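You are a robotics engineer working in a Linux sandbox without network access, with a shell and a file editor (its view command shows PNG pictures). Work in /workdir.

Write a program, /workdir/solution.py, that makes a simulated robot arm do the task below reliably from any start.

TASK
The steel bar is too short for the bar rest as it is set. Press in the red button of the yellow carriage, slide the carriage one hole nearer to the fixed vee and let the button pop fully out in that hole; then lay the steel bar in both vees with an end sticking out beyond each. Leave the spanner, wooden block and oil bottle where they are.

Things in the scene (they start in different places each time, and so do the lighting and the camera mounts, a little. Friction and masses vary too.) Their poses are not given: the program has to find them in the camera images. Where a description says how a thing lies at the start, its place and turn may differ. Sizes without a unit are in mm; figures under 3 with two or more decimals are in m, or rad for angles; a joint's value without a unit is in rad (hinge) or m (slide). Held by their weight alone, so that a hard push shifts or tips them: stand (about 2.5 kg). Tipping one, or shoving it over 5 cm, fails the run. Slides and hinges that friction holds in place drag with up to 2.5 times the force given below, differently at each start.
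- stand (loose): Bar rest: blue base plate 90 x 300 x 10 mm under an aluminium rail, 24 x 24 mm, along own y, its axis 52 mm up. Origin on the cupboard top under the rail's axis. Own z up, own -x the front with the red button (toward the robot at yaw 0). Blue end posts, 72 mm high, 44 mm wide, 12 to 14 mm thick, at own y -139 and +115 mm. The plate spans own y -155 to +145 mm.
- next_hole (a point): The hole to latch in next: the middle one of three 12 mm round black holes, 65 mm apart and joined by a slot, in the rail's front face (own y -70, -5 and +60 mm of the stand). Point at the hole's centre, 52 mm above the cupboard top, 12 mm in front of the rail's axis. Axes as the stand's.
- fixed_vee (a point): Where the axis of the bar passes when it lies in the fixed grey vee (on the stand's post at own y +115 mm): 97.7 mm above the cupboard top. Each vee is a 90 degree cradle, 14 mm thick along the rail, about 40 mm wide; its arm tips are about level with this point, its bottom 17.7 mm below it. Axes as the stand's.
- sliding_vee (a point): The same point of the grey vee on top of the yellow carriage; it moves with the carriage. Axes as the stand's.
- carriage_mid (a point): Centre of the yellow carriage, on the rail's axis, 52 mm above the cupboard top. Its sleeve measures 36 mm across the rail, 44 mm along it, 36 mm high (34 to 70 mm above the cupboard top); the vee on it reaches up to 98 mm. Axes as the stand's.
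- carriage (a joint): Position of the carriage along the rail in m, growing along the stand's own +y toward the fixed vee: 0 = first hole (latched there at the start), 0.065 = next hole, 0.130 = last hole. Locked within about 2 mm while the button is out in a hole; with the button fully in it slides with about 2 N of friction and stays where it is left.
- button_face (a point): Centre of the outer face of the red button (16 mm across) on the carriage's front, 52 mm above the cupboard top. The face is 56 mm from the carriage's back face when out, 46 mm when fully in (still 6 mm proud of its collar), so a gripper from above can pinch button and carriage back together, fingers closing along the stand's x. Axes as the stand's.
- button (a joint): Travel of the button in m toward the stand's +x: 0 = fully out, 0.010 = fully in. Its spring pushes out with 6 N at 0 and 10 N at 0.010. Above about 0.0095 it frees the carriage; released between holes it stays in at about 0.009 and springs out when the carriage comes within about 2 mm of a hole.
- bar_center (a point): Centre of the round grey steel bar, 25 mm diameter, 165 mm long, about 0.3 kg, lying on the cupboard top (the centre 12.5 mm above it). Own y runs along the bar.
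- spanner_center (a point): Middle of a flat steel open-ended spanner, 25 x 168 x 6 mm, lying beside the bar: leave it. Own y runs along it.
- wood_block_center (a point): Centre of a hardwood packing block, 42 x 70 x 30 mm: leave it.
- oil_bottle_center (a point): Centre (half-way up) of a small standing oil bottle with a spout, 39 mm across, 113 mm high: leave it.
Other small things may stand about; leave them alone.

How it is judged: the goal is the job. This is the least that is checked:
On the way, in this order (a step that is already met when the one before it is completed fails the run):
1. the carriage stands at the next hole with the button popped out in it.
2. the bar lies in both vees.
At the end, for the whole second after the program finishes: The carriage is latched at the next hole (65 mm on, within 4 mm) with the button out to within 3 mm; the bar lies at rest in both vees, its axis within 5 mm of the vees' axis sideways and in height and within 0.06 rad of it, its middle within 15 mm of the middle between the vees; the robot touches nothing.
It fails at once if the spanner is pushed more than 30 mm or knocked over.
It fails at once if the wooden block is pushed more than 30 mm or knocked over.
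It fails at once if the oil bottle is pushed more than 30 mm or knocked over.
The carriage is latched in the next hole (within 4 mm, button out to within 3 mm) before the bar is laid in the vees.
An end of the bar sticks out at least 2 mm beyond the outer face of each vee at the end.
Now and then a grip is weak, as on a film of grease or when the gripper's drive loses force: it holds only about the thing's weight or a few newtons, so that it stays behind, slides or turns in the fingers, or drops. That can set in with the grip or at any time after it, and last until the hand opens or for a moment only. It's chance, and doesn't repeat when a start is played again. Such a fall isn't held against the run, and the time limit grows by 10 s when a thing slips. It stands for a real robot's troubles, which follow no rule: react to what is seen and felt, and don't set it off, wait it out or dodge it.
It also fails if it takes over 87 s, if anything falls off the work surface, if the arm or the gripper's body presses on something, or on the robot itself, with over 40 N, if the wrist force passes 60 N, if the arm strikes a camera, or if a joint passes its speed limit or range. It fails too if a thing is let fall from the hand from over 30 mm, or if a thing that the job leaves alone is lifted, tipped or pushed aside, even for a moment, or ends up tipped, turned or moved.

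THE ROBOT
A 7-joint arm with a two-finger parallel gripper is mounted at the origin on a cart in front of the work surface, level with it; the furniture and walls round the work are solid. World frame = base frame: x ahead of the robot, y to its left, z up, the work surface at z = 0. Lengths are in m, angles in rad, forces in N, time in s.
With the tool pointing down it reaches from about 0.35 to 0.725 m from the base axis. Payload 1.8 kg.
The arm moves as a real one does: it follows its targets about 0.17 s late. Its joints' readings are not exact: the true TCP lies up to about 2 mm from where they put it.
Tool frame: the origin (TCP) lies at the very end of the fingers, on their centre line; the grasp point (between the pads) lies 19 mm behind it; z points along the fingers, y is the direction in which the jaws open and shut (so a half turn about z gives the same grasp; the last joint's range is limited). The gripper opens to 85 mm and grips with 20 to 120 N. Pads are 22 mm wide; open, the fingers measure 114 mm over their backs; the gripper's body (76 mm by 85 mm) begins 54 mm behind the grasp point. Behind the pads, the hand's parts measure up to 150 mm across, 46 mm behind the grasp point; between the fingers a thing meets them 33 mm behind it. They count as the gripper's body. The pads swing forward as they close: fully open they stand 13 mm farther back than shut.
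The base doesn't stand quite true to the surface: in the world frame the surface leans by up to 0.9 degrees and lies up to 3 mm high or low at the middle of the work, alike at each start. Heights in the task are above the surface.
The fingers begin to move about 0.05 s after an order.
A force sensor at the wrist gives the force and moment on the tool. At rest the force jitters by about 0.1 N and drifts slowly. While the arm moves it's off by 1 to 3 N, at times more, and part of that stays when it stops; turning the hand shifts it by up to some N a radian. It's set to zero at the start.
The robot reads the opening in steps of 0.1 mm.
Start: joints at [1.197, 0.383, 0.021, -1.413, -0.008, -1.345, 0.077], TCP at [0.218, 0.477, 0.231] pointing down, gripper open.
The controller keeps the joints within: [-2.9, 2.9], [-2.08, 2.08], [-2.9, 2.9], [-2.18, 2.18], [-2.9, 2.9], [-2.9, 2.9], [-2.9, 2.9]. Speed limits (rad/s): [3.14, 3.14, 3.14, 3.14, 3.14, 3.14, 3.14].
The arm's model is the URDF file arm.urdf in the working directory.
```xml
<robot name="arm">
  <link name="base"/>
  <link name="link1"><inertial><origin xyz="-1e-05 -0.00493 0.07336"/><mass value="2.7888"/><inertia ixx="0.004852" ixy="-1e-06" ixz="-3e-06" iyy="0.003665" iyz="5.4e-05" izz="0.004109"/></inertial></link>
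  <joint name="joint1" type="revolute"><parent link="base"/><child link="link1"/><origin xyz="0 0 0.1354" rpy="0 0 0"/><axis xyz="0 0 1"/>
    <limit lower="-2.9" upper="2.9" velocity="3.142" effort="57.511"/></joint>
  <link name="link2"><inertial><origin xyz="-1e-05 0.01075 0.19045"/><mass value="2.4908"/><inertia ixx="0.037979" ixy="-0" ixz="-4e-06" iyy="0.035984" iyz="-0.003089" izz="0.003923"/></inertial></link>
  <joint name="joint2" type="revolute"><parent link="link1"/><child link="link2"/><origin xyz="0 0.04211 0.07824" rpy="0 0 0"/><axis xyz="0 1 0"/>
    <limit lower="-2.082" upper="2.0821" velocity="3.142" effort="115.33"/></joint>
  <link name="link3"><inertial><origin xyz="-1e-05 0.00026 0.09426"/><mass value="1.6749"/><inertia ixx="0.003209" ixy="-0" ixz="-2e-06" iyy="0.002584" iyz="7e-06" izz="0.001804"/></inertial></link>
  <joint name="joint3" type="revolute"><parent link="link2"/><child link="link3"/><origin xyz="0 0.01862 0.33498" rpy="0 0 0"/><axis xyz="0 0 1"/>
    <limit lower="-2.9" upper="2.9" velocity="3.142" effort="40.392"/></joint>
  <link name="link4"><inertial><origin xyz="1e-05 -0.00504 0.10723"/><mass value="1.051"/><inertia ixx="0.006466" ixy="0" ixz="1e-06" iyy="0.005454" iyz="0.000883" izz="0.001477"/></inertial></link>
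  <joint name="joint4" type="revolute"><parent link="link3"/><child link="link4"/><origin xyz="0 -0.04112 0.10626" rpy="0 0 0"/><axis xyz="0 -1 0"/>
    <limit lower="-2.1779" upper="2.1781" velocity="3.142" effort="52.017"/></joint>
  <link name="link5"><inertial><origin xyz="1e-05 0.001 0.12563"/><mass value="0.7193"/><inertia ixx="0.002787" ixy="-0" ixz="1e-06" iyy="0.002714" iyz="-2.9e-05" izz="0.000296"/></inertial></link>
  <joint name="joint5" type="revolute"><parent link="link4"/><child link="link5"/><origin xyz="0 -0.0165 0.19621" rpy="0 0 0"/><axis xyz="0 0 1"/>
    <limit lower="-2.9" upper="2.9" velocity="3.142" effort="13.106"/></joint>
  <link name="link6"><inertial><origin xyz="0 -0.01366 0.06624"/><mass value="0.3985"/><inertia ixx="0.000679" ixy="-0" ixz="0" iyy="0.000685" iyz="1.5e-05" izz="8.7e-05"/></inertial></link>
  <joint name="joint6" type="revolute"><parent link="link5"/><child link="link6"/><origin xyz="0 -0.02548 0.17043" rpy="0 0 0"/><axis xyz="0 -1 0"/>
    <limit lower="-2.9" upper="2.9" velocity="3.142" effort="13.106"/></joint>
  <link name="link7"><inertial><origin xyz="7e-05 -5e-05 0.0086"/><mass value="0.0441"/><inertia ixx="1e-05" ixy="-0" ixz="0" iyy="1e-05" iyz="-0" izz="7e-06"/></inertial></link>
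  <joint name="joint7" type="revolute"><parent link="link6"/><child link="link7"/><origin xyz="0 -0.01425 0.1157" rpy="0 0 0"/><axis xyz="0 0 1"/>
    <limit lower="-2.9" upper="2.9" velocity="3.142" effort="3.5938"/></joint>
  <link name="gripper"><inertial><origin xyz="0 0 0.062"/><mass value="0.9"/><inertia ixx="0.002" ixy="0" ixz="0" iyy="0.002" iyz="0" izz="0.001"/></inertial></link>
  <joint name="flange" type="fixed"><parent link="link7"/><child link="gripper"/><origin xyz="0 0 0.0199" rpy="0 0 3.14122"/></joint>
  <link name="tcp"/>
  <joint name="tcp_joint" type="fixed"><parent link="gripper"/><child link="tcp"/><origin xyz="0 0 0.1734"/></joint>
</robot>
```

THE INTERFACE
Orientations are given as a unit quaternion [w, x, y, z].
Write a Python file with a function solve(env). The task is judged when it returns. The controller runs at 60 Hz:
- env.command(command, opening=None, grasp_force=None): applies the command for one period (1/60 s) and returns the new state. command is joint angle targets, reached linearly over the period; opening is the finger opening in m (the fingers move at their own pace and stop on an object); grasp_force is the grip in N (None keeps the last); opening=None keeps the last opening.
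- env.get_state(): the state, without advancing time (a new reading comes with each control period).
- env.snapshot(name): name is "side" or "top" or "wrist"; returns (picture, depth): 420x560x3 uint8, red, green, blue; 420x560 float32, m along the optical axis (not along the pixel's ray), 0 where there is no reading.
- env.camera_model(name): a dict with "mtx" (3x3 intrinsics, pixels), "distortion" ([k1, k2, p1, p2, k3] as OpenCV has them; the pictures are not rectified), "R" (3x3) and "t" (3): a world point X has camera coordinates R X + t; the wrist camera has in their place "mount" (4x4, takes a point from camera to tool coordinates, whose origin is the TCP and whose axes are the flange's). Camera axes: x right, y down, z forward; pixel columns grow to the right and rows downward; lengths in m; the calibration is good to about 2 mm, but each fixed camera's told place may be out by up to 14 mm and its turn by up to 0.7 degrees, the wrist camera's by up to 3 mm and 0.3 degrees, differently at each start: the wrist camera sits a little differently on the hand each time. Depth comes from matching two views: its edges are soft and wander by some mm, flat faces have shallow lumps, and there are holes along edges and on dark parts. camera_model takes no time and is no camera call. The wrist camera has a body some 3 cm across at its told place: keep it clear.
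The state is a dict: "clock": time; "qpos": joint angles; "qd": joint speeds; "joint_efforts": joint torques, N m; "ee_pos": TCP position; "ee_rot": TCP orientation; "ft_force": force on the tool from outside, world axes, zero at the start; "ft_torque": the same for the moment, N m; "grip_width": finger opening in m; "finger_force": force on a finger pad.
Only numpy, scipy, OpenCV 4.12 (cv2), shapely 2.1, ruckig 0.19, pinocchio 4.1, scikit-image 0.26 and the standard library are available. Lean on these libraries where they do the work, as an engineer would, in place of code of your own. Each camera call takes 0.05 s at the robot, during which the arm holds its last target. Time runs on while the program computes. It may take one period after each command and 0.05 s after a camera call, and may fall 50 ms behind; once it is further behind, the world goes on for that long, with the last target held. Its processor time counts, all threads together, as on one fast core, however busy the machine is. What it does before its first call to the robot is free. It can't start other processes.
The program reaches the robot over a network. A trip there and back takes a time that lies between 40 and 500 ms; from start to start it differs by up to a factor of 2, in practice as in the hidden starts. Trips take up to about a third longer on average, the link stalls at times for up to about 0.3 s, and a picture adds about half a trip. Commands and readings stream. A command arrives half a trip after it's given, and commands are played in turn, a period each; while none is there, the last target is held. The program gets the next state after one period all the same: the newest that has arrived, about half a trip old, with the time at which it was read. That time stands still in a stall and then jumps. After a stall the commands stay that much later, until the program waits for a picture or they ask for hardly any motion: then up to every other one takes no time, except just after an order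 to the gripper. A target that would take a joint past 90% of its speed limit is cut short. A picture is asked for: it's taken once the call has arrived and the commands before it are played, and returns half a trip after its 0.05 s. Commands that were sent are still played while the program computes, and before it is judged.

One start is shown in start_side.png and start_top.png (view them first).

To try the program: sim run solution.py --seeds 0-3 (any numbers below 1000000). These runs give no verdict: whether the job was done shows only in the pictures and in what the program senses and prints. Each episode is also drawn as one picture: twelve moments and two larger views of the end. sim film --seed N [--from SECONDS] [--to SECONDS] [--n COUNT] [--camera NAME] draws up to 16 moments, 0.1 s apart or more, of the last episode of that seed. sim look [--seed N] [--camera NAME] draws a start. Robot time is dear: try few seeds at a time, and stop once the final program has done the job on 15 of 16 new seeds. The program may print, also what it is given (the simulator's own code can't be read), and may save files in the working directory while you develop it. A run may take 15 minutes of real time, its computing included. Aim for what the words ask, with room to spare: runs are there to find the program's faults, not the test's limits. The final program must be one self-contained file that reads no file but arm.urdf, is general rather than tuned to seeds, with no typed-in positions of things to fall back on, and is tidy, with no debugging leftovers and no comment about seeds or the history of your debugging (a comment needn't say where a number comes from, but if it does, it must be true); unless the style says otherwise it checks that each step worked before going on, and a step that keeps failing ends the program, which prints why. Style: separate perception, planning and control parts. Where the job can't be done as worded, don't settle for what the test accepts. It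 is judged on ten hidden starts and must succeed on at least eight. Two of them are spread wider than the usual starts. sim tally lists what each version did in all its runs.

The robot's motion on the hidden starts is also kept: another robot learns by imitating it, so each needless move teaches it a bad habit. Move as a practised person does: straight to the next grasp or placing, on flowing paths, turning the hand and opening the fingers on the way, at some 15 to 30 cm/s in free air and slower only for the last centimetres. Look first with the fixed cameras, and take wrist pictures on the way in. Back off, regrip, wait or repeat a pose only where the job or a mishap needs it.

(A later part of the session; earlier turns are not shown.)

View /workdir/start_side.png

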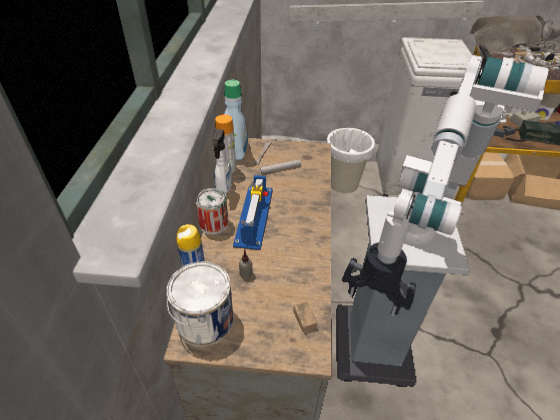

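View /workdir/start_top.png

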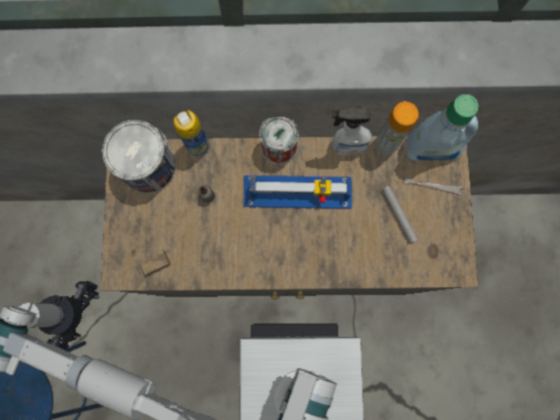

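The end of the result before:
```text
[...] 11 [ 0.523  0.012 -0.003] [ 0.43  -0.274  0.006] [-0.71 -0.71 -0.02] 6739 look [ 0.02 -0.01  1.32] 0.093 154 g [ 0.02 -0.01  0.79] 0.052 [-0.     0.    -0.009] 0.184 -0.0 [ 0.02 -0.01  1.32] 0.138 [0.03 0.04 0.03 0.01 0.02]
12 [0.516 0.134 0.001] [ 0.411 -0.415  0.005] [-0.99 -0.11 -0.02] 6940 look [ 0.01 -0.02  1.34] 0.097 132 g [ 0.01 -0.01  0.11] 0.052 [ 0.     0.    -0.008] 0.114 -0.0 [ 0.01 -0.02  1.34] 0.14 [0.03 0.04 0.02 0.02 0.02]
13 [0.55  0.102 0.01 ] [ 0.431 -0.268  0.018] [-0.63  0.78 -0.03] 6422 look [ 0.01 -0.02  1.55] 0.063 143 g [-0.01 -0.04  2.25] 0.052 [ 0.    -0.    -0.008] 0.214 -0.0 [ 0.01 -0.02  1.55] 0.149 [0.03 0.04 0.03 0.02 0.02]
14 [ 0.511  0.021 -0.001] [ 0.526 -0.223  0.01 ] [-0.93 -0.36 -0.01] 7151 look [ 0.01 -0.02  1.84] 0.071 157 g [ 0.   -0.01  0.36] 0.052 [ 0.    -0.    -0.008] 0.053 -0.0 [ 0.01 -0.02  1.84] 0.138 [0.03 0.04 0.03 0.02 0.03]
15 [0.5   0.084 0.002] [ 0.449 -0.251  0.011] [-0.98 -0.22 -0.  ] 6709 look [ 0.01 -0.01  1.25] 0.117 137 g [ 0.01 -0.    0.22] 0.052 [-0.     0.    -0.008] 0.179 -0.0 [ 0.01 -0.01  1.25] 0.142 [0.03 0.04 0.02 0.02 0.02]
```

```bash
cd /workdir; python3 - <<'E'
s=open('solution.py').read()
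s=s.replace('''        return abs(cls._encode(end)[5] - cls._encode(start)[5])
''','''        return abs(cls._encode(end)[5] - cls._encode(start)[5])

    @classmethod
    def twist(cls, pose):
        """About how far joint 7 stands from its middle."""
        x, y, *_, heading = cls._encode(pose)
        return abs(heading - np.arctan2(y, x))
''')
s=s.replace('''the nearer turn first."""''','''the handier one first."""''')
s=s.replace("key=lambda pose: Path.turn(current, pose))","key=lambda pose: Path.turn(current, pose) + 2.5 * (Path.twist(pose) > 2.65))")
open('solution.py','w').write(s)
E
cat > dev/tail.py <<'E'

import pickle as _pk, time as _tm, traceback as _tb
class _Rec:
    def __init__(s,env): s.env=env;s.log=[];s.pics=[];s.models={n:env.camera_model(n) for n in('top','wrist')};s.s0=env.get_state()
    def camera_model(s,n): return s.models[n]
    def get_state(s): return s.env.get_state()
    def command(s,q,opening=None,grasp_force=None):
        q,opening,grasp_force=FAULT(s,q,opening,grasp_force)
        r=s.env.command(q,opening=opening,grasp_force=grasp_force);s.log.append((np.array(q),opening,r));return r
    def snapshot(s,n):
        r=s.env.snapshot(n);s.pics.append((n,r,s.env.get_state(),len(s.log),s.job.stand));return r
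def FAULT(s,q,o,f): return q,o,f
def solve(env):
    r=_Rec(env)
    try:
        r.job=Job(r);r.job.run()
    except JobFailed as e: print('Stopped',e)
    except Exception: print(_tb.format_exc())
    name='data/run_%d.pkl'%_tm.time_ns();print(name)
    _pk.dump(dict(log=r.log,pics=[(*p[:4],None if p[4] is None else (p[4].pose.homogeneous,p[4].carriage)) for p in r.pics],models=r.models,mount=r.job.robot.mount.homogeneous,s0=r.s0),open(name,'wb'))
E
cat > dev/go.sh <<'E'
cat solution.py dev/tail.py $2 > dev/rec.py; sim run dev/rec.py --seeds $1
E
sh dev/go.sh 0
```

```text
seed 0: ran (21.86 s, 0.51 s of it while the program computed)
  peaks (forces smoothed over 0.04 s; joint_speed as a share of its limit): {'wrist_N': 15.95, 'joint_speed': 0.28}
  printed:
      3.1 s  carriage -0.9 mm along, button 0.4 mm in
      5.2 s  the carriage sticks
      6.7 s  carriage 12.8 mm along, button 9.0 mm in
      8.1 s  the button is not fully in: the fingers stopped at 44.7 mm
      8.7 s  the button is not fully in: the fingers stopped at 44.7 mm
     10.1 s  carriage 12.8 mm along, button 8.8 mm in
     11.5 s  the button is not fully in: the fingers stopped at 44.7 mm
     12.2 s  the button is not fully in: the fingers stopped at 44.7 mm
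     13.5 s  carriage 12.0 mm along, button 8.8 mm in
     14.9 s  the button is not fully in: the fingers stopped at 44.7 mm
     15.5 s  the button is not fully in: the fingers stopped at 44.7 mm
     16.8 s  carriage 11.7 mm along, button 8.6 mm in
     18.2 s  the button is not fully in: the fingers stopped at 44.7 mm
     19.0 s  the button is not fully in: the fingers stopped at 44.7 mm
     20.4 s  carriage 12.2 mm along, button 8.6 mm in
    Stopped the carriage does not latch in the next hole
    data/run_1799219553622694859.pkl
seed 0 drawn, picture: /workdir/pics/film_18_0.png
1 run
```

```bash
cd /workdir; cat > dev/log.py <<'E'
import sys,pickle,glob;sys.path.insert(0,'.')
from solution import *
f=sys.argv[1] if len(sys.argv[1])>3 else sorted(glob.glob('data/run_*'))[int(sys.argv[1])]
d=pickle.load(open(f,'rb'));a,b,st=float(sys.argv[2]),float(sys.argv[3]),int(sys.argv[4]);arm=Arm()
T=pin.SE3(d['pics'][2][4][0]);np.set_printoptions(suppress=True,linewidth=200)
for q,o,s in d['log'][::st]:
    if a<=s['clock']<=b: print('%.2f'%s['clock'],'cmd',(1e3*to_local(T,arm.forward(q).translation)).round(1),'act',(1e3*to_local(T,s['ee_pos'])).round(1),'F',(s['ft_force']@T.rotation).round(1),'M',(s['ft_torque']@T.rotation).round(2),o,'%.1f %.1f'%(s['grip_width']*1e3,s['finger_force']))
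E
python3 dev/log.py -1 3.0 8.2 3
```

View /workdir/pics/film_18_0.png

```text
3.23 cmd [ -5.7 -72.7 140.7] act [ -6.1 -71.5 141.4] F [-0.8  0.   0. ] M [ 0.    0.03 -0.01] 0.067 67.0 0.0
3.30 cmd [ -6.2 -72.5 137.9] act [ -6.  -71.4 141.4] F [-0.9  0.2  0.2] M [ 0.02  0.03 -0.  ] 0.067 67.0 0.0
3.35 cmd [ -7.1 -72.  132.2] act [ -5.9 -71.3 141.4] F [-1.   0.1  0.5] M [0.   0.03 0.  ] 0.067 67.0 0.0
3.41 cmd [ -8.2 -71.4 123.7] act [ -5.6 -71.2 141.2] F [-1.5  0.   0.5] M [0.01 0.04 0.  ] 0.067 67.0 0.0
3.46 cmd [ -9.1 -70.9 113.4] act [ -5.1 -71.1 140.7] F [-1.4  0.4  0.8] M [0.02 0.05 0.01] 0.067 67.0 0.0
3.50 cmd [ -9.6 -70.7 102.6] act [ -4.3 -70.9 139.8] F [-1.1  0.8  1.1] M [0.02 0.06 0.  ] 0.067 67.0 0.0
3.56 cmd [ -9.5 -70.7  92.2] act [ -3.3 -70.7 135.4] F [ 0.7 -1.1  0.7] M [-0.01 -0.06  0.  ] 0.067 67.0 0.0
3.59 cmd [ -9.2 -70.9  82.2] act [ -4.  -69.9 131. ] F [-1.2  0.9  1.1] M [0.02 0.02 0.01] 0.067 67.0 0.0
3.66 cmd [ -9.2 -70.9  73.6] act [ -6.1 -69.7 120.1] F [-1.9 -0.1  0. ] M [0.01 0.05 0.01] 0.067 67.0 0.0
3.69 cmd [ -9.1 -70.9  67.3] act [ -6.9 -70.  114. ] F [-1.4 -0.6  0.9] M [0.01 0.05 0.  ] 0.067 67.0 0.0
3.75 cmd [ -9.1 -70.9  64.1] act [ -7.9 -69.9 102.8] F [-1.5  0.3  0.1] M [ 0.    0.05 -0.01] 0.067 67.0 0.0
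3.80 cmd [ -9.  -70.9  62.2] act [ -8.1 -69.7  93.2] F [-0.6 -0.1  0.8] M [0.02 0.05 0.  ] 0.067 67.0 0.0
3.85 cmd [ -8.8 -70.9  60.5] act [ -8.2 -70.   84.4] F [-0.4 -0.1  0.2] M [0.   0.05 0.01] 0.067 67.0 0.0
3.90 cmd [ -8.5 -70.9  58.2] act [ -8.5 -70.1  77.2] F [-0.9 -0.2 -1.2] M [0.01 0.04 0.  ] 0.067 67.0 0.0
3.96 cmd [ -8.  -70.9  55.7] act [ -8.5 -70.1  70.9] F [-1.5  0.7 -0.3] M [ 0.01  0.04 -0.01] 0.067 67.0 0.0
4.01 cmd [ -7.4 -70.9  53.3] act [ -8.4 -70.2  67. ] F [-1.3  0.9  0.1] M [ 0.01  0.03 -0.01] 0.067 67.0 0.0
4.05 cmd [ -6.5 -70.9  50.9] act [ -8.2 -70.2  64.4] F [-1.1  0.3  0.4] M [0.01 0.04 0.  ] 0.067 67.0 0.0
4.10 cmd [ -5.5 -70.9  48.7] act [ -8.  -70.2  61.6] F [-1.  -0.1  0.4] M [0.   0.04 0.01] 0.067 67.0 0.0
4.15 cmd [ -4.6 -70.9  47.5] act [ -7.8 -70.2  58.9] F [-1.  -0.   0.3] M [ 0.02  0.04 -0.01] 0.067 67.0 0.0
4.20 cmd [ -4.7 -70.9  47.9] act [ -7.4 -70.1  56.2] F [-0.8 -0.   0.9] M [ 0.01  0.05 -0.01] 0.067 67.0 0.0
4.25 cmd [ -5.  -70.9  48.5] act [ -6.7 -70.1  53.7] F [-0.8 -0.3  0.8] M [0.   0.03 0.01] 0.067 67.0 0.0
4.30 cmd [ -5.  -70.9  48.5] act [ -6.1 -70.3  51.4] F [-0.8  0.   0.2] M [-0.    0.02  0.01] 0.0 67.0 0.0
4.35 cmd [ -5.  -70.9  48.5] act [ -5.6 -70.4  49.7] F [-1.2 -0.2 -0.6] M [0.01 0.03 0.01] 0.0 67.0 0.0
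4.40 cmd [ -5.  -70.9  48.5] act [ -5.2 -70.5  49. ] F [-1.6  0.3  0. ] M [-0.    0.04  0.01] 0.0 67.0 0.0
4.46 cmd [ -5.  -70.9  48.5] act [ -7.8 -70.7  48.6] F [-7.4  0.3  5.6] M [-0.03  1.4  -0.  ] 0.0 60.0 3.1
4.48 cmd [ -5.  -70.9  48.5] act [ -8.3 -70.8  48.5] F [-8.5  0.7  6.9] M [ 0.03  1.52 -0.01] 0.0 56.4 3.4
4.55 cmd [ -5.  -70.9  48.5] act [ -5.5 -71.1  49.4] F [ 0.7  2.6 12. ] M [ 0.31  0.17 -0.06] 0.0 46.5 11.4
4.60 cmd [ -5.  -70.9  48.5] act [ -4.9 -71.1  49.7] F [-0.2  2.5 14.9] M [ 0.39  0.84 -0.01] 0.0 44.9 41.3
4.65 cmd [ -5.  -70.8  48.5] act [ -4.9 -71.1  49.7] F [-0.5  1.8 14.7] M [ 0.28  0.85 -0.05] 0.0 44.9 41.2
4.69 cmd [ -5.  -69.4  48.5] act [ -4.9 -71.1  49.7] F [-0.4  2.2 14.6] M [ 0.41  0.81 -0.  ] 0.0 44.9 41.4
4.75 cmd [ -5.  -65.7  48.5] act [ -4.9 -71.1  49.7] F [-0.4  1.8 14.6] M [ 0.37  0.82 -0.  ] 0.0 44.9 41.3
4.79 cmd [ -5.  -60.4  48.5] act [ -5.  -71.1  49.7] F [-0.5  1.8 14.3] M [ 0.34  0.82 -0.02] 0.0 44.9 41.3
4.85 cmd [ -5.  -55.3  48.5] act [ -4.9 -71.1  49.7] F [-0.3  1.9 14.2] M [ 0.38  0.8  -0.  ] 0.0 44.9 41.3
4.91 cmd [ -5.  -50.8  48.5] act [ -5.  -71.1  49.7] F [-0.2  0.4 12.9] M [ 0.2   0.83 -0.04] 0.0 44.9 41.0
4.94 cmd [ -5.  -46.3  48.5] act [ -4.9 -71.1  49.7] F [-0.6 -0.5 12.1] M [ 0.03  0.91 -0.08] 0.0 44.9 40.8
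5.01 cmd [ -5.  -41.8  48.5] act [ -5.  -71.1  49.8] F [ 1.7 -0.6  8.3] M [0.22 0.57 0.  ] 0.0 44.9 41.1
5.05 cmd [ -5.  -37.3  48.5] act [ -5.  -71.1  49.8] F [ 1.9 -2.5  4.8] M [ 0.02  0.56 -0.02] 0.0 44.9 40.6
5.10 cmd [ -5.  -32.8  48.5] act [ -5.2 -71.   49.9] F [-0.1 -5.   2. ] M [-0.09  0.68 -0.01] 0.0 44.7 40.5
5.15 cmd [ -4.9 -63.   49.6] act [ -5.1 -67.5  49.8] F [-0.4 -5.7  3.3] M [-0.17  0.68 -0.04] 0.0 44.7 41.6
5.20 cmd [ -5.2 -71.   49.9] act [ -5.1 -61.5  49.7] F [ 2.  -4.   5.2] M [-0.08  0.58 -0.01] 0.0 44.7 42.2
5.26 cmd [ -5.2 -71.   49.9] act [ -5.1 -56.3  49.7] F [ 2.  -3.7  6.4] M [-0.13  0.59 -0.02] 0.0 44.7 42.2
5.29 cmd [ -5.2 -71.   49.9] act [ -5.  -54.   49.6] F [ 1.3 -2.5  8.5] M [-0.09  0.75 -0.08] 0.0 44.7 42.6
5.34 cmd [ -5.2 -71.   49.9] act [ -5.  -52.9  49.6] F [ 0.3 -0.1 12.2] M [ 0.16  0.75 -0.01] 0.067 44.7 42.8
5.41 cmd [ -5.2 -71.   49.9] act [ -5.  -53.2  49.6] F [-0.6  6.2 14.9] M [0.77 0.83 0.03] 0.067 44.7 42.9
5.45 cmd [ -5.2 -71.   49.9] act [ -5.  -55.9  49.6] F [-1.5  3.8 15.2] M [ 0.69  0.99 -0.  ] 0.067 44.7 42.5
5.49 cmd [ -5.2 -71.   49.9] act [ -5.6 -58.3  49. ] F [-4.2  2.8  1.8] M [0.24 0.25 0.01] 0.067 48.3 0.0
5.55 cmd [ -5.2 -71.   49.9] act [ -3.8 -64.9  49.4] F [-1.  -0.1  1.8] M [-0.03  0.02 -0.  ] 0.067 56.7 0.0
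5.60 cmd [ -5.2 -71.   50.3] act [ -3.3 -68.1  49.2] F [-1.   0.2  0.7] M [-0.01  0.02  0.01] 0.067 63.9 0.0
5.65 cmd [ -5.2 -70.9  52.3] act [ -4.7 -71.1  49.6] F [-1.6 -0.9  1. ] M [-0.06  0.03 -0.  ] 0.067 66.9 0.0
5.71 cmd [ -5.2 -70.8  57.1] act [ -4.6 -70.8  49.3] F [-0.4 -0.7 -0.4] M [-0.    0.01 -0.  ] 0.067 67.0 0.0
5.75 cmd [ -5.2 -70.7  64.9] act [ -4.5 -70.1  49.5] F [-0.7  0.5  0.6] M [ 0.06  0.02 -0.  ] 0.067 67.0 0.0
5.81 cmd [ -5.3 -70.5  75.2] act [ -4.4 -69.9  49.5] F [-0.7 -0.1  0.3] M [-0.01  0.03 -0.  ] 0.067 67.0 0.0
5.84 cmd [ -5.4 -70.2  87.2] act [ -5.3 -68.9  49.5] F [ 0.4  0.8 -0.8] M [ 0.09 -0.04  0.01] 0.067 67.0 0.0
5.90 cmd [ -5.5 -70.   99.5] act [ -8.  -68.8  52.2] F [-1.3 -1.3 -0.1] M [-0.01  0.05  0.01] 0.067 67.0 0.0
5.95 cmd [ -5.5 -69.7 111.2] act [ -9.5 -68.3  57.6] F [-0.2  0.9 -0.2] M [0.07 0.05 0.01] 0.067 67.0 0.0
6.00 cmd [ -5.5 -69.5 121.4] act [ -9.5 -69.1  65.8] F [-0.1  0.9  0.4] M [ 0.02  0.03 -0.01] 0.067 67.0 0.0
6.05 cmd [ -5.4 -69.4 129.4] act [ -8.6 -69.4  75.5] F [-1.1  0.3  0.2] M [0.03 0.03 0.  ] 0.067 67.0 0.0
6.11 cmd [ -5.3 -69.2 134.3] act [ -7.4 -69.5  88. ] F [-0.9  0.4  0.6] M [ 0.01  0.03 -0.  ] 0.067 67.0 0.0
6.15 cmd [ -5.2 -69.2 136.4] act [ -6.6 -69.3  97.1] F [-1.3  0.8  1.4] M [0.05 0.   0.  ] 0.067 67.0 0.0
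6.19 cmd [ -5.2 -69.2 136.4] act [ -6.4 -69.3 105.8] F [-1.3 -0.9  1.3] M [-0.01  0.02  0.01] 0.067 67.0 0.0
6.25 cmd [ -5.2 -69.2 135.6] act [ -6.2 -68.8 116.3] F [-1.9 -0.1  1.4] M [0.03 0.03 0.  ] 0.067 67.0 0.0
6.31 cmd [ -5.2 -69.2 135. ] act [ -6.1 -68.4 124.1] F [-2.  -0.1  1.1] M [ 0.05  0.03 -0.  ] 0.067 67.0 0.0
6.35 cmd [ -5.2 -69.2 135. ] act [ -6.1 -68.7 127.9] F [-1.3 -0.1  1.6] M [0.01 0.03 0.  ] 0.067 67.0 0.0
6.40 cmd [ -5.2 -69.2 135. ] act [ -6.  -68.7 130.7] F [-1.2  0.   0.6] M [0.01 0.03 0.01] 0.067 67.0 0.0
6.45 cmd [ -5.2 -69.2 135. ] act [ -6.1 -68.4 132.2] F [-1.2  0.5  0.5] M [ 0.03  0.04 -0.01] 0.067 67.0 0.0
6.67 cmd [ -5.2 -69.2 134.9] act [ -5.7 -68.4 134. ] F [-0.9  0.4  0.3] M [ 0.03  0.03 -0.01] 0.067 67.0 0.0
6.72 cmd [ -5.5 -68.4 133.8] act [ -5.6 -68.7 134.3] F [-1.   0.3  0.5] M [ 0.02  0.03 -0.  ] 0.067 67.0 0.0
6.77 cmd [ -6.2 -66.4 130.8] act [ -5.5 -68.7 134.4] F [-1.2  0.4  0.2] M [ 0.03  0.04 -0.  ] 0.067 67.0 0.0
6.83 cmd [ -7.5 -63.1 125.2] act [ -5.5 -68.8 134.5] F [-1.1  0.5  0.3] M [0.03 0.04 0.  ] 0.067 67.0 0.0
6.87 cmd [ -8.9 -59.2 116.8] act [ -5.5 -68.8 134.5] F [-1.2  0.4  0.3] M [0.02 0.03 0.  ] 0.067 67.0 0.0
6.91 cmd [-10.  -56.3 106.6] act [ -5.2 -68.4 134.4] F [-1.7  0.6  0.8] M [0.02 0.06 0.  ] 0.067 67.0 0.0
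6.97 cmd [-10.2 -55.8  95.6] act [ -4.  -67.7 133.8] F [-1.2 -0.1  1.2] M [-0.    0.04 -0.  ] 0.067 67.0 0.0
7.01 cmd [ -9.7 -57.2  85.3] act [ -3.4 -66.6 131.5] F [-0.6 -0.2  2.3] M [-0.01 -0.    0.  ] 0.067 67.0 0.0
7.06 cmd [ -9.7 -57.3  76.1] act [ -4.6 -64.4 125.8] F [-1.6 -0.1  1.9] M [0.   0.05 0.01] 0.067 67.0 0.0
7.12 cmd [ -9.6 -57.3  69.1] act [ -6.4 -61.6 116.5] F [-1.6  1.2  1.6] M [0.03 0.06 0.01] 0.067 67.0 0.0
7.17 cmd [ -9.6 -57.3  65.1] act [ -7.8 -59.8 107.5] F [-1.   1.6  2.5] M [0.02 0.04 0.  ] 0.067 67.0 0.0
7.22 cmd [ -9.4 -57.3  63.1] act [ -8.4 -57.7  98. ] F [-1.6  2.3  0.2] M [0.1  0.04 0.  ] 0.067 67.0 0.0
7.28 cmd [ -9.2 -57.3  61.4] act [ -8.6 -58.6  87.7] F [-1.2 -0.5 -0.6] M [-0.02  0.03  0.01] 0.067 67.0 0.0
7.32 cmd [ -8.9 -57.3  59.3] act [ -8.6 -59.   81.5] F [-0.6  0.6  0.1] M [-0.    0.03  0.  ] 0.067 67.0 0.0
7.36 cmd [ -8.5 -57.3  56.8] act [ -8.8 -59.1  76.3] F [-1.   0.4  0.3] M [0.02 0.05 0.  ] 0.067 67.0 0.0
7.42 cmd [ -7.9 -57.3  54.3] act [ -8.5 -59.6  70.3] F [-1.7  0.5  0.3] M [-0.    0.03  0.  ] 0.067 67.0 0.0
7.47 cmd [ -7.1 -57.3  51.9] act [ -8.4 -59.5  67.2] F [-1.4  0.7  0.2] M [-0.    0.02 -0.  ] 0.067 67.0 0.0
7.51 cmd [ -6.2 -57.3  49.6] act [ -8.3 -59.4  64.5] F [-1.2  0.6  0.3] M [ 0.01  0.03 -0.  ] 0.067 67.0 0.0
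7.56 cmd [ -5.2 -57.3  48. ] act [ -8.1 -58.8  61.5] F [-0.9  0.8  0.3] M [ 0.02  0.04 -0.  ] 0.067 67.0 0.0
7.62 cmd [ -5.1 -57.3  48.1] act [ -7.7 -58.3  58.1] F [-1.1  0.2  0.1] M [0.01 0.03 0.  ] 0.067 67.0 0.0
7.67 cmd [ -5.4 -57.3  48.8] act [ -7.2 -57.8  55.4] F [-1.6  0.5 -0.1] M [ 0.02  0.04 -0.  ] 0.067 67.0 0.0
7.72 cmd [ -5.5 -57.3  48.9] act [ -6.6 -57.3  52.8] F [-1.   0.6  0. ] M [0.01 0.03 0.01] 0.0 67.0 0.0
7.77 cmd [ -5.5 -57.3  48.9] act [ -6.1 -56.8  50.8] F [-1.1  0.6  0.1] M [0.01 0.03 0.  ] 0.0 67.0 0.0
7.82 cmd [ -5.5 -57.3  48.9] act [ -5.7 -56.5  49.7] F [-0.9  0.5  0.1] M [-0.    0.03  0.01] 0.0 67.0 0.0
7.87 cmd [ -5.5 -57.3  48.9] act [ -5.3 -56.3  49.3] F [-0.8  0.6  0.5] M [0.03 0.03 0.01] 0.0 63.5 0.0
7.92 cmd [ -5.5 -57.3  48.9] act [ -5.3 -56.8  49.1] F [-0.9  0.5  0.7] M [-0.01  0.02  0.  ] 0.0 56.4 0.0
7.97 cmd [ -5.5 -57.3  48.9] act [ -6.  -56.6  49. ] F [-2.4  0.2  2.8] M [ 0.05 -0.06 -0.  ] 0.0 47.7 5.6
8.02 cmd [ -5.5 -57.3  48.9] act [ -5.1 -56.6  49.6] F [1.3 0.8 7. ] M [ 0.09  0.29 -0.01] 0.0 44.7 43.2
8.07 cmd [ -5.5 -57.3  48.9] act [ -5.1 -56.6  49.6] F [1.7 1.6 6.4] M [ 0.17  0.35 -0.  ] 0.0 44.7 43.0
8.11 cmd [ -5.5 -57.3  48.9] act [ -5.1 -56.6  49.6] F [2.  1.4 8.2] M [ 0.14  0.38 -0.02] 0.067 44.7 43.0
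8.17 cmd [ -5.5 -57.3  48.9] act [ -5.1 -56.6  49.6] F [1.7 1.5 7.7] M [ 0.16  0.37 -0.01] 0.067 44.7 43.0
```

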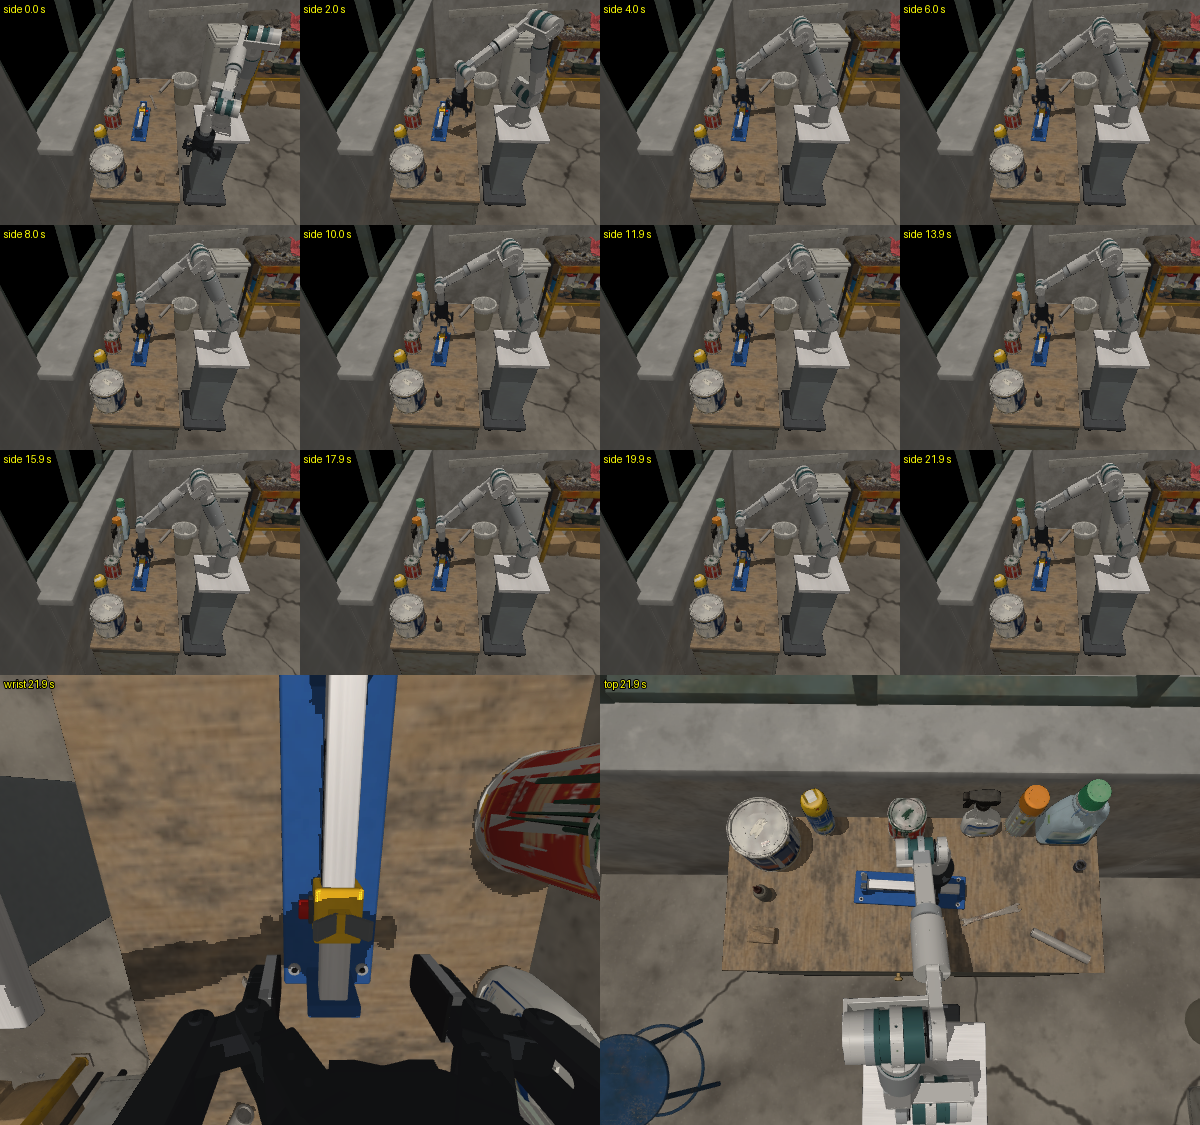

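```bash
cd /workdir; python3 dev/log.py -1 8.2 19.2 4 | awk '$NF>1 || $(NF-1)<66'
```

```text
8.24 cmd [ -5.5 -57.3  48.9] act [ -6.1 -56.6  48.9] F [-1.2  0.2  0.1] M [-0.01  0.05  0.02] 0.067 49.5 0.0
8.31 cmd [ -5.5 -57.3  48.9] act [ -6.1 -56.9  48.9] F [-1.6 -0.2  1.1] M [-0.01  0.06  0.  ] 0.067 59.2 0.0
8.50 cmd [ -5.5 -57.3  48.9] act [ -5.7 -56.3  48.8] F [-1.2  0.4  0.5] M [0.01 0.05 0.01] 0.0 63.5 0.0
8.57 cmd [ -5.5 -57.3  48.9] act [ -5.6 -56.6  48.8] F [-0.9  0.3  0.4] M [0.01 0.03 0.  ] 0.0 53.9 0.0
8.63 cmd [ -5.5 -57.3  48.9] act [ -5.2 -56.7  49.5] F [3.5 0.5 1.3] M [ 0.15  0.7  -0.  ] 0.0 44.7 42.6
8.69 cmd [ -5.5 -57.3  48.9] act [ -5.1 -56.7  49.4] F [1.4 1.5 7.2] M [0.2  0.38 0.  ] 0.0 44.7 43.1
8.77 cmd [ -5.5 -57.3  48.9] act [ -5.1 -56.7  49.4] F [1.6 1.7 8.2] M [0.19 0.41 0.01] 0.067 44.7 43.2
8.84 cmd [ -5.5 -57.3  48.9] act [ -5.1 -56.7  49.4] F [1.5 1.7 8.1] M [0.2  0.38 0.  ] 0.067 44.7 43.2
8.91 cmd [ -5.5 -57.3  48.9] act [ -5.8 -56.5  48.7] F [-1.4  0.7  0.3] M [ 0.05  0.06 -0.  ] 0.067 51.8 0.0
8.97 cmd [ -5.5 -57.3  48.9] act [ -5.  -57.3  48.9] F [-1.5 -0.8  1.4] M [-0.03  0.03  0.01] 0.067 60.4 0.0
11.32 cmd [ -5.7 -57.4  49. ] act [ -5.7 -57.4  49.4] F [-1.5 -0.   0.2] M [0.01 0.04 0.  ] 0.0 60.0 0.0
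11.38 cmd [ -5.7 -57.4  49. ] act [ -5.7 -57.4  49.1] F [-1.5 -0.1  0.2] M [0.01 0.05 0.01] 0.0 51.4 0.0
11.44 cmd [ -5.7 -57.4  49. ] act [ -5.3 -57.4  49.7] F [1.3 0.5 6.2] M [ 0.08  0.28 -0.04] 0.0 44.7 43.3
11.52 cmd [ -5.7 -57.4  49. ] act [ -5.2 -57.4  49.6] F [ 1.5  1.3 10. ] M [ 0.17  0.42 -0.04] 0.067 44.7 43.1
11.58 cmd [ -5.7 -57.4  49. ] act [ -5.2 -57.4  49.7] F [1.8 1.2 8. ] M [ 0.15  0.37 -0.05] 0.067 44.7 43.1
11.65 cmd [ -5.7 -57.4  49. ] act [ -6.1 -57.4  49.3] F [-1.5 -0.1  4.8] M [ 0.01 -0.11  0.  ] 0.067 47.2 8.4
11.72 cmd [ -5.7 -57.4  49. ] act [ -6.3 -57.2  48.9] F [-1.  -0.   0.5] M [ 0.01  0.03 -0.  ] 0.067 56.7 0.0
11.78 cmd [ -5.7 -57.4  49. ] act [ -5.9 -57.2  48.9] F [-0.9 -0.1  0.7] M [-0.    0.03  0.  ] 0.0 65.1 0.0
11.98 cmd [ -5.7 -57.4  49. ] act [ -5.7 -57.   48.9] F [-0.6  0.3  0.2] M [ 0.02  0.02 -0.  ] 0.0 55.2 0.0
12.04 cmd [ -5.7 -57.4  49. ] act [ -5.8 -57.2  49.1] F [-1.8  1.   8.5] M [ 0.09 -0.05 -0.07] 0.0 46.5 11.7
12.10 cmd [ -5.7 -57.4  49. ] act [ -5.3 -57.2  49.5] F [ 1.7  1.6 10.4] M [ 0.18  0.41 -0.14] 0.0 44.7 43.6
12.18 cmd [ -5.7 -57.4  49. ] act [ -5.3 -57.2  49.5] F [1.7 1.2 7.2] M [ 0.11  0.39 -0.12] 0.067 44.7 43.5
12.25 cmd [ -5.7 -57.4  49. ] act [ -5.3 -57.2  49.5] F [1.7 1.5 9. ] M [ 0.15  0.4  -0.13] 0.067 44.7 43.6
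12.32 cmd [ -5.7 -57.4  49. ] act [ -6.1 -57.1  48.9] F [-1.6  0.7  1.2] M [0.03 0.09 0.01] 0.067 48.3 0.0
12.38 cmd [ -5.7 -57.4  49. ] act [ -5.5 -57.3  49. ] F [-1.6  0.4  1.2] M [0.01 0.06 0.01] 0.067 57.9 0.0
14.68 cmd [ -5.9 -58.1  48.8] act [ -5.8 -58.5  49.4] F [-0.9  0.3 -0. ] M [0.01 0.02 0.01] 0.0 62.3 0.0
14.74 cmd [ -5.9 -58.1  48.8] act [ -5.8 -58.5  49. ] F [-1.1  0.1  0.1] M [-0.    0.04  0.  ] 0.0 52.6 0.0
14.82 cmd [ -5.9 -58.1  48.8] act [ -5.4 -58.4  49.5] F [2.1 0.9 7.9] M [ 0.12  0.47 -0.1 ] 0.0 44.7 43.3
14.88 cmd [ -5.9 -58.1  48.8] act [ -5.4 -58.4  49.5] F [1.8 0.6 8.3] M [ 0.13  0.44 -0.11] 0.067 44.7 43.2
14.94 cmd [ -5.9 -58.1  48.8] act [ -5.4 -58.4  49.5] F [1.6 0.7 9.5] M [ 0.15  0.4  -0.11] 0.067 44.7 43.3
15.02 cmd [ -5.9 -58.1  48.8] act [ -5.5 -58.4  49.4] F [ 0.6 -0.1  3.1] M [-0.01  0.23 -0.11] 0.067 45.4 25.1
15.07 cmd [ -5.9 -58.1  48.8] act [ -6.4 -58.2  48.7] F [-1.5  0.1  0.3] M [0.   0.06 0.  ] 0.067 51.8 0.0
15.15 cmd [ -5.9 -58.1  48.8] act [ -6.2 -58.4  48.8] F [-1.7  0.   0.6] M [-0.03  0.04  0.01] 0.067 63.9 0.0
15.34 cmd [ -5.9 -58.1  48.8] act [ -6.  -58.1  48.8] F [-1.4 -0.   0.4] M [-0.    0.02  0.  ] 0.0 61.2 0.0
15.43 cmd [ -5.9 -58.1  48.8] act [ -5.9 -58.1  48.8] F [-1.  -0.1  0.7] M [-0.    0.03  0.01] 0.0 49.0 0.0
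15.48 cmd [ -5.9 -58.1  48.8] act [ -5.5 -58.2  49.3] F [1.3 1.  9. ] M [ 0.15  0.44 -0.11] 0.0 44.7 44.1
15.55 cmd [ -5.9 -58.1  48.8] act [ -5.4 -58.2  49.4] F [ 1.2  0.9 10. ] M [ 0.18  0.44 -0.11] 0.067 44.7 43.9
15.62 cmd [ -5.9 -58.1  48.8] act [ -5.5 -58.2  49.4] F [1.9 0.8 8.4] M [ 0.14  0.39 -0.12] 0.067 44.7 43.8
15.68 cmd [ -5.9 -58.1  48.8] act [ -5.6 -58.2  49.3] F [1.1 0.5 3.1] M [ 0.    0.24 -0.11] 0.067 45.3 25.6
15.74 cmd [ -5.9 -58.1  48.8] act [ -6.  -57.9  48.6] F [-0.6  0.9  0.8] M [0.05 0.04 0.  ] 0.067 53.0 0.0
15.82 cmd [ -5.9 -58.1  49.2] act [ -5.1 -58.1  48.7] F [-1.1  0.5  0.1] M [0.01 0.04 0.  ] 0.067 65.1 0.0
18.02 cmd [ -6.1 -57.9  48.8] act [ -6.1 -58.3  49.4] F [-0.9  0.2  0.6] M [ 0.    0.01 -0.  ] 0.0 64.6 0.0
18.09 cmd [ -6.1 -57.9  48.8] act [ -6.  -58.2  49. ] F [-1.1  0.2  0.9] M [0.01 0.03 0.01] 0.0 55.2 0.0
18.16 cmd [ -6.1 -57.9  48.8] act [ -5.5 -58.2  49.4] F [5.4 0.9 4.7] M [ 0.32  0.97 -0.04] 0.0 45.3 21.8
18.23 cmd [ -6.1 -57.9  48.8] act [ -5.5 -58.2  49.5] F [1.5 0.5 7.2] M [ 0.13  0.38 -0.1 ] 0.0 44.7 43.2
18.29 cmd [ -6.1 -57.9  48.8] act [ -5.5 -58.2  49.5] F [1.7 0.7 6.7] M [ 0.1   0.38 -0.12] 0.067 44.7 43.1
18.36 cmd [ -6.1 -57.9  48.8] act [ -5.5 -58.2  49.5] F [1.5 0.9 9.1] M [ 0.15  0.41 -0.1 ] 0.067 44.7 43.2
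18.38 cmd [ -6.1 -57.9  48.8] act [ -5.5 -58.2  49.5] F [1.7 1.  8.4] M [ 0.15  0.38 -0.1 ] 0.067 44.7 43.2
18.48 cmd [ -6.1 -57.9  48.8] act [ -6.5 -58.2  48.8] F [-1.2 -0.1  0.6] M [-0.    0.04  0.  ] 0.067 57.9 0.0
18.76 cmd [ -6.1 -57.9  48.8] act [ -5.9 -58.   48.8] F [-1.3  0.4  0.5] M [0.01 0.04 0.01] 0.0 64.6 0.0
18.82 cmd [ -6.1 -57.9  48.8] act [ -5.9 -58.1  48.8] F [-1.3  0.6  0.5] M [0.   0.04 0.01] 0.0 56.4 0.0
18.89 cmd [ -6.1 -57.9  48.8] act [ -5.6 -58.1  49.2] F [5.8 1.2 4.5] M [ 0.28  0.89 -0.05] 0.0 45.3 21.6
18.96 cmd [ -6.1 -57.9  48.8] act [ -5.6 -58.1  49.3] F [2.2 1.  7.6] M [ 0.14  0.38 -0.11] 0.0 44.7 44.0
19.02 cmd [ -6.1 -57.9  48.8] act [ -5.6 -58.1  49.3] F [2.  0.8 7.1] M [ 0.13  0.39 -0.11] 0.067 44.7 43.9
19.10 cmd [ -6.1 -57.9  48.8] act [ -5.6 -58.1  49.3] F [2.  1.1 8.9] M [ 0.16  0.4  -0.12] 0.067 44.7 44.1
19.15 cmd [ -6.1 -57.9  48.8] act [ -5.6 -58.1  49.3] F [2.1 1.  8.7] M [ 0.17  0.4  -0.13] 0.067 44.7 44.1
```

```bash
cd /workdir; python3 - <<'E'
s=open('solution.py').read()
def rep(a,b):
    global s
    assert s.count(a)==1,a
    s=s.replace(a,b)
rep("PINCH_HEIGHT = 0.0485 ","PINCH_HEIGHT = 0.049  ")
rep("PINCH_OPENING = 0.067","PINCH_OPENING = 0.068")
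rep("force_limit=20.0, abort=None):","force_limit=20.0, force_axes=np.eye(3), abort=None):")
rep('np.linalg.norm(self.state["ft_force"] - tare)','np.linalg.norm((self.state["ft_force"] - tare) @ force_axes)')
rep('''    def close(self, force):''','''    def arrive(self, direction, tolerance):
        """Wait until the hand has caught up with its target along a direction."""
        goal = self.pose.translation
        return self._wait_for(lambda: abs((goal - self.state["ee_pos"]) @ direction) < tolerance, 1.5)

    def close(self, force):''')
rep('''    PINCHED_WIDTH = CARRIAGE_BACK - BUTTON_IN
''','''    PINCHED_WIDTHS = (0.043, 0.0458)    # 46 mm with the button in, less the fingers' flex
    PAD_SWING = 0.001                   # closing pads push the hand up by about this much
''')
rep("self.PINCHED_WIDTH + 0.012)","CARRIAGE_BACK - BUTTON_OUT)")
rep('''        goal = shifted(pinch, (NEXT_HOLE - self.stand.carriage) * self.stand.axis(1))
        stopped = robot.follow(Path([pinch, goal]), speed=self.SLIDE_SPEED, force_limit=14.0,
                               abort=lambda: abs(robot.width - self.PINCHED_WIDTH) > 0.003)
        if stopped:
            self.note("the carriage sticks" if stopped == "contact" else "the grip on the carriage slipped")
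        robot.hold(robot.SETTLE)
''','''        rail = self.stand.axis(1)
        travel = (NEXT_HOLE - self.stand.carriage) * rail
        eased = shifted(pinch, self.PAD_SWING * UP)
        path = Path([pinch, shifted(eased, 0.05 * travel), shifted(eased, 0.2 * travel), shifted(eased, travel)])
        stopped = robot.follow(path, speed=self.SLIDE_SPEED, force_limit=14.0, force_axes=rail,
                               abort=lambda: not self.button_pinched())
        if stopped:
            self.note("the carriage sticks" if stopped == "contact" else "the grip on the carriage slipped")
        robot.arrive(rail, 0.001)

    def button_pinched(self):
        return self.PINCHED_WIDTHS[0] < self.robot.width < self.PINCHED_WIDTHS[1]
''')
rep("if abs(width - self.PINCHED_WIDTH) < 0.0012:","if self.button_pinched():")
open('solution.py','w').write(s)
E
sh dev/go.sh 0;  python3 dev/log.py -1 4.2 6.8 3
```

```text
seed 0: ran (17.32 s, 0.26 s of it while the program computed)
  peaks (forces smoothed over 0.04 s; joint_speed as a share of its limit): {'wrist_N': 15.17, 'joint_speed': 0.62}
  printed:
      3.1 s  carriage -0.6 mm along, button 0.8 mm in
      7.3 s  carriage 67.9 mm along, button 0.3 mm in
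     15.9 s  bar from its seat: -0.5 mm across, 1.1 mm along, -0.4 mm up, 0.007 rad
     15.9 s  the bar lies in both vees
    data/run_1799219629010581235.pkl
seed 0 drawn, picture: /workdir/pics/film_19_0.png
1 run
4.22 cmd [ -5.  -70.6  49. ] act [ -5.5 -70.   50. ] F [-0.7 -0.1  0.3] M [0.   0.01 0.  ] 0.0 68.0 0.0
4.27 cmd [ -5.  -70.6  49. ] act [ -5.3 -70.   49.4] F [-0.7 -0.   0.3] M [0.01 0.03 0.  ] 0.0 68.0 0.0
4.31 cmd [ -5.  -70.6  49. ] act [ -6.4 -70.2  49.2] F [-5.7 -0.2  2.6] M [-0.06  0.55 -0.  ] 0.0 63.4 0.5
4.38 cmd [ -5.  -70.6  49. ] act [ -8.3 -70.6  49. ] F [-8.9  0.4  8.1] M [ 0.06  1.59 -0.08] 0.0 53.7 3.6
4.42 cmd [ -5.  -70.6  49. ] act [ -5.3 -70.7  49.9] F [-0.3  1.8 12.7] M [ 0.33  0.2  -0.06] 0.0 46.4 11.2
4.47 cmd [ -5.  -70.6  49. ] act [ -4.9 -70.7  50.2] F [ 0.1  2.5 14.2] M [ 0.38  0.88 -0.01] 0.0 44.7 40.5
4.53 cmd [ -5.  -70.6  49. ] act [ -4.9 -70.7  50.2] F [-0.1  2.  15.5] M [ 0.31  0.83 -0.05] 0.0 44.7 40.8
4.57 cmd [ -5.  -69.9  49.2] act [ -4.9 -70.7  50.2] F [ 0.2  2.2 15.2] M [ 0.4   0.78 -0.  ] 0.0 44.7 40.9
4.62 cmd [ -5.  -67.1  49.9] act [ -4.9 -70.7  50.2] F [-0.   2.1 15.1] M [0.39 0.8  0.01] 0.0 44.7 40.9
4.67 cmd [ -5.  -62.1  50.3] act [ -4.9 -70.7  50.2] F [-0.2  1.7 14.9] M [ 0.34  0.8  -0.04] 0.0 44.7 40.8
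4.70 cmd [ -5.  -56.8  50.1] act [ -4.9 -70.7  50.2] F [-0.2  2.2 15.1] M [ 0.39  0.8  -0.  ] 0.0 44.7 40.9
4.77 cmd [ -5.  -52.1  50. ] act [ -4.9 -70.7  50.2] F [-0.3  1.4 14.5] M [ 0.34  0.79 -0.  ] 0.0 44.7 40.8
4.82 cmd [ -5.  -47.6  50. ] act [ -4.9 -70.8  50.3] F [-0.5 -0.5 12.6] M [ 0.07  0.87 -0.09] 0.0 44.7 40.4
4.87 cmd [ -5.  -43.1  50. ] act [ -4.9 -70.7  50.3] F [-0.  -0.8 11.6] M [ 0.04  0.81 -0.  ] 0.0 44.7 40.4
4.92 cmd [ -5.  -38.6  50. ] act [ -5.  -70.8  50.4] F [ 1.9 -1.9  5.9] M [ 0.03  0.49 -0.01] 0.0 44.7 40.0
4.97 cmd [ -5.  -34.1  50. ] act [ -5.1 -70.8  50.5] F [ 1.9 -3.5  2.5] M [ 0.02  0.46 -0.01] 0.0 44.7 40.4
5.01 cmd [ -5.  -29.6  50. ] act [ -5.2 -69.5  50.6] F [ 1.9 -5.9  0.9] M [-0.15  0.53 -0.02] 0.0 44.7 40.9
5.07 cmd [ -5.  -25.1  50. ] act [ -5.2 -63.2  50.5] F [ 2.1 -4.4  1.3] M [-0.08  0.45 -0.  ] 0.0 44.7 41.3
5.12 cmd [ -5.  -20.6  50. ] act [ -5.2 -57.8  50.5] F [ 1.3 -3.3  2.5] M [-0.05  0.41 -0.  ] 0.0 44.7 41.4
5.17 cmd [ -5.  -16.1  50. ] act [ -5.3 -52.7  50.5] F [ 1.6 -5.9  1.3] M [-0.17  0.37 -0.  ] 0.0 44.7 40.9
5.22 cmd [ -5.  -11.6  50. ] act [ -5.2 -48.1  50.5] F [ 3.  -4.5  2.4] M [-0.15  0.38 -0.  ] 0.0 44.7 41.2
5.27 cmd [-5.  -7.3 50. ] act [ -5.2 -42.9  50.4] F [ 2.6 -4.5  2.2] M [-0.15  0.42 -0.02] 0.0 44.7 41.2
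5.31 cmd [-5.  -4.2 50. ] act [ -5.2 -38.9  50.4] F [ 2.5 -4.8  1.1] M [-0.21  0.43 -0.06] 0.0 44.7 41.1
5.37 cmd [-5.  -3.6 50. ] act [ -5.2 -32.6  50.3] F [ 1.5 -3.7  2.8] M [-0.22  0.49 -0.06] 0.0 44.7 41.3
5.42 cmd [-5.  -4.4 50. ] act [ -5.2 -26.4  50.3] F [ 1.2 -3.9  2.1] M [-0.28  0.52 -0.11] 0.0 44.7 41.3
5.47 cmd [-5. -5. 50.] act [ -5.2 -21.8  50.2] F [ 0.9 -4.   2.8] M [-0.31  0.56 -0.14] 0.0 44.7 41.4
5.52 cmd [-5. -5. 50.] act [ -5.2 -16.2  50.2] F [ 0.9 -4.1  4.2] M [-0.36  0.57 -0.19] 0.0 44.7 41.6
5.57 cmd [-5. -5. 50.] act [ -5.2 -11.7  50.2] F [ 1.  -3.2  3.9] M [-0.37  0.58 -0.25] 0.0 44.7 41.7
5.62 cmd [-5. -5. 50.] act [-5.2 -9.3 50.1] F [ 0.9 -2.4  3.7] M [-0.41  0.61 -0.31] 0.0 44.7 41.7
5.67 cmd [-5. -5. 50.] act [-5.2 -8.2 50.1] F [ 1.6 -3.2  3.7] M [-0.44  0.62 -0.37] 0.0 44.7 41.8
5.72 cmd [-5. -5. 50.] act [-5.2 -7.8 50.1] F [ 1.7 -3.7  3.8] M [-0.45  0.61 -0.39] 0.0 44.7 41.8
5.77 cmd [-5. -5. 50.] act [-5.1 -7.3 50.1] F [ 1.4 -3.5  3.7] M [-0.47  0.63 -0.4 ] 0.0 44.7 41.9
5.81 cmd [-5. -5. 50.] act [-5.1 -6.9 50.1] F [ 1.3 -3.1  3.8] M [-0.47  0.64 -0.42] 0.0 44.7 41.9
5.86 cmd [-5. -5. 50.] act [-5.2 -6.6 50.1] F [ 1.  -3.1  3.9] M [-0.46  0.72 -0.35] 0.0 44.7 42.0
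5.92 cmd [-5. -5. 50.] act [-5.3 -6.2 50.1] F [ 0.9 -3.4  4.4] M [-0.5   0.79 -0.29] 0.0 44.7 42.0
5.96 cmd [-5. -5. 50.] act [-5.3 -6.  50. ] F [ 0.8 -3.3  4.3] M [-0.51  0.78 -0.3 ] 0.0 44.7 42.0
6.02 cmd [-5. -5. 50.] act [-5.3 -5.8 50.1] F [ 0.7 -3.1  4.5] M [-0.51  0.76 -0.31] 0.068 44.7 42.1
6.07 cmd [-5. -5. 50.] act [-5.3 -5.6 50. ] F [ 0.8 -3.1  4.7] M [-0.51  0.75 -0.33] 0.068 44.7 42.1
6.12 cmd [-5. -5. 50.] act [-6.  -5.2 49.7] F [-4.  -2.8  4.3] M [-0.51  0.89 -0.15] 0.068 47.2 8.6
6.16 cmd [-5. -5. 50.] act [-8.4 -4.  48.9] F [-10.1  -4.9  -0.6] M [-0.75  1.41  0.  ] 0.068 53.0 3.7
6.22 cmd [-5.  -5.  50.1] act [-6.6  0.1 48.5] F [-1.2 -1.   1.2] M [ 0.02  0.06 -0.  ] 0.068 61.5 0.2
6.27 cmd [-5.  -5.  51.5] act [-4.7  5.  48.4] F [-2.  -1.7  1.5] M [-0.11  0.02  0.03] 0.068 67.5 0.0
6.32 cmd [-5.  -5.  55.2] act [-6.6 10.1 47.9] F [-2.3  0.9  0.1] M [ 0.08  0.06 -0.  ] 0.068 68.0 0.0
6.37 cmd [-5.  -5.  62.1] act [-6.7 12.4 48.2] F [-1.9  2.7  1.4] M [0.22 0.07 0.01] 0.068 68.0 0.0
6.42 cmd [-5.1 -5.  71.6] act [-5.1 10.  48.4] F [-0.4  0.1 -0.4] M [ 0.   -0.08  0.  ] 0.068 68.0 0.0
6.46 cmd [-5.2 -5.  83.2] act [-5.3  8.8 48.7] F [-1.   0.2  0.7] M [ 0.01  0.02 -0.  ] 0.068 68.0 0.0
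6.51 cmd [-5.3 -5.  95.4] act [-6.9  7.3 49.4] F [-2.6 -0.  -1.2] M [0.01 0.06 0.  ] 0.068 68.0 0.0
6.57 cmd [ -5.3  -5.1 107.4] act [-8.2  4.6 54.5] F [-2.4 -1.  -0.9] M [-0.01  0.05  0.01] 0.068 68.0 0.0
6.61 cmd [ -5.3  -5.1 118.3] act [-8.3  3.1 60.4] F [-2.1 -0.3 -0.4] M [-0.02  0.06  0.  ] 0.068 68.0 0.0
6.67 cmd [ -5.2  -5.  127.1] act [-7.5  1.6 70.8] F [ 0.2  0.  -0.3] M [0.01 0.04 0.  ] 0.068 68.0 0.0
6.72 cmd [ -5.1  -5.  133. ] act [-6.8  0.7 81.1] F [-0.2 -0.5  1.2] M [-0.    0.04  0.01] 0.068 68.0 0.0
6.77 cmd [ -5.1  -5.  136. ] act [-6.1 -0.2 92. ] F [-1.1 -0.7 -0.2] M [-0.02  0.03  0.  ] 0.068 68.0 0.0
```

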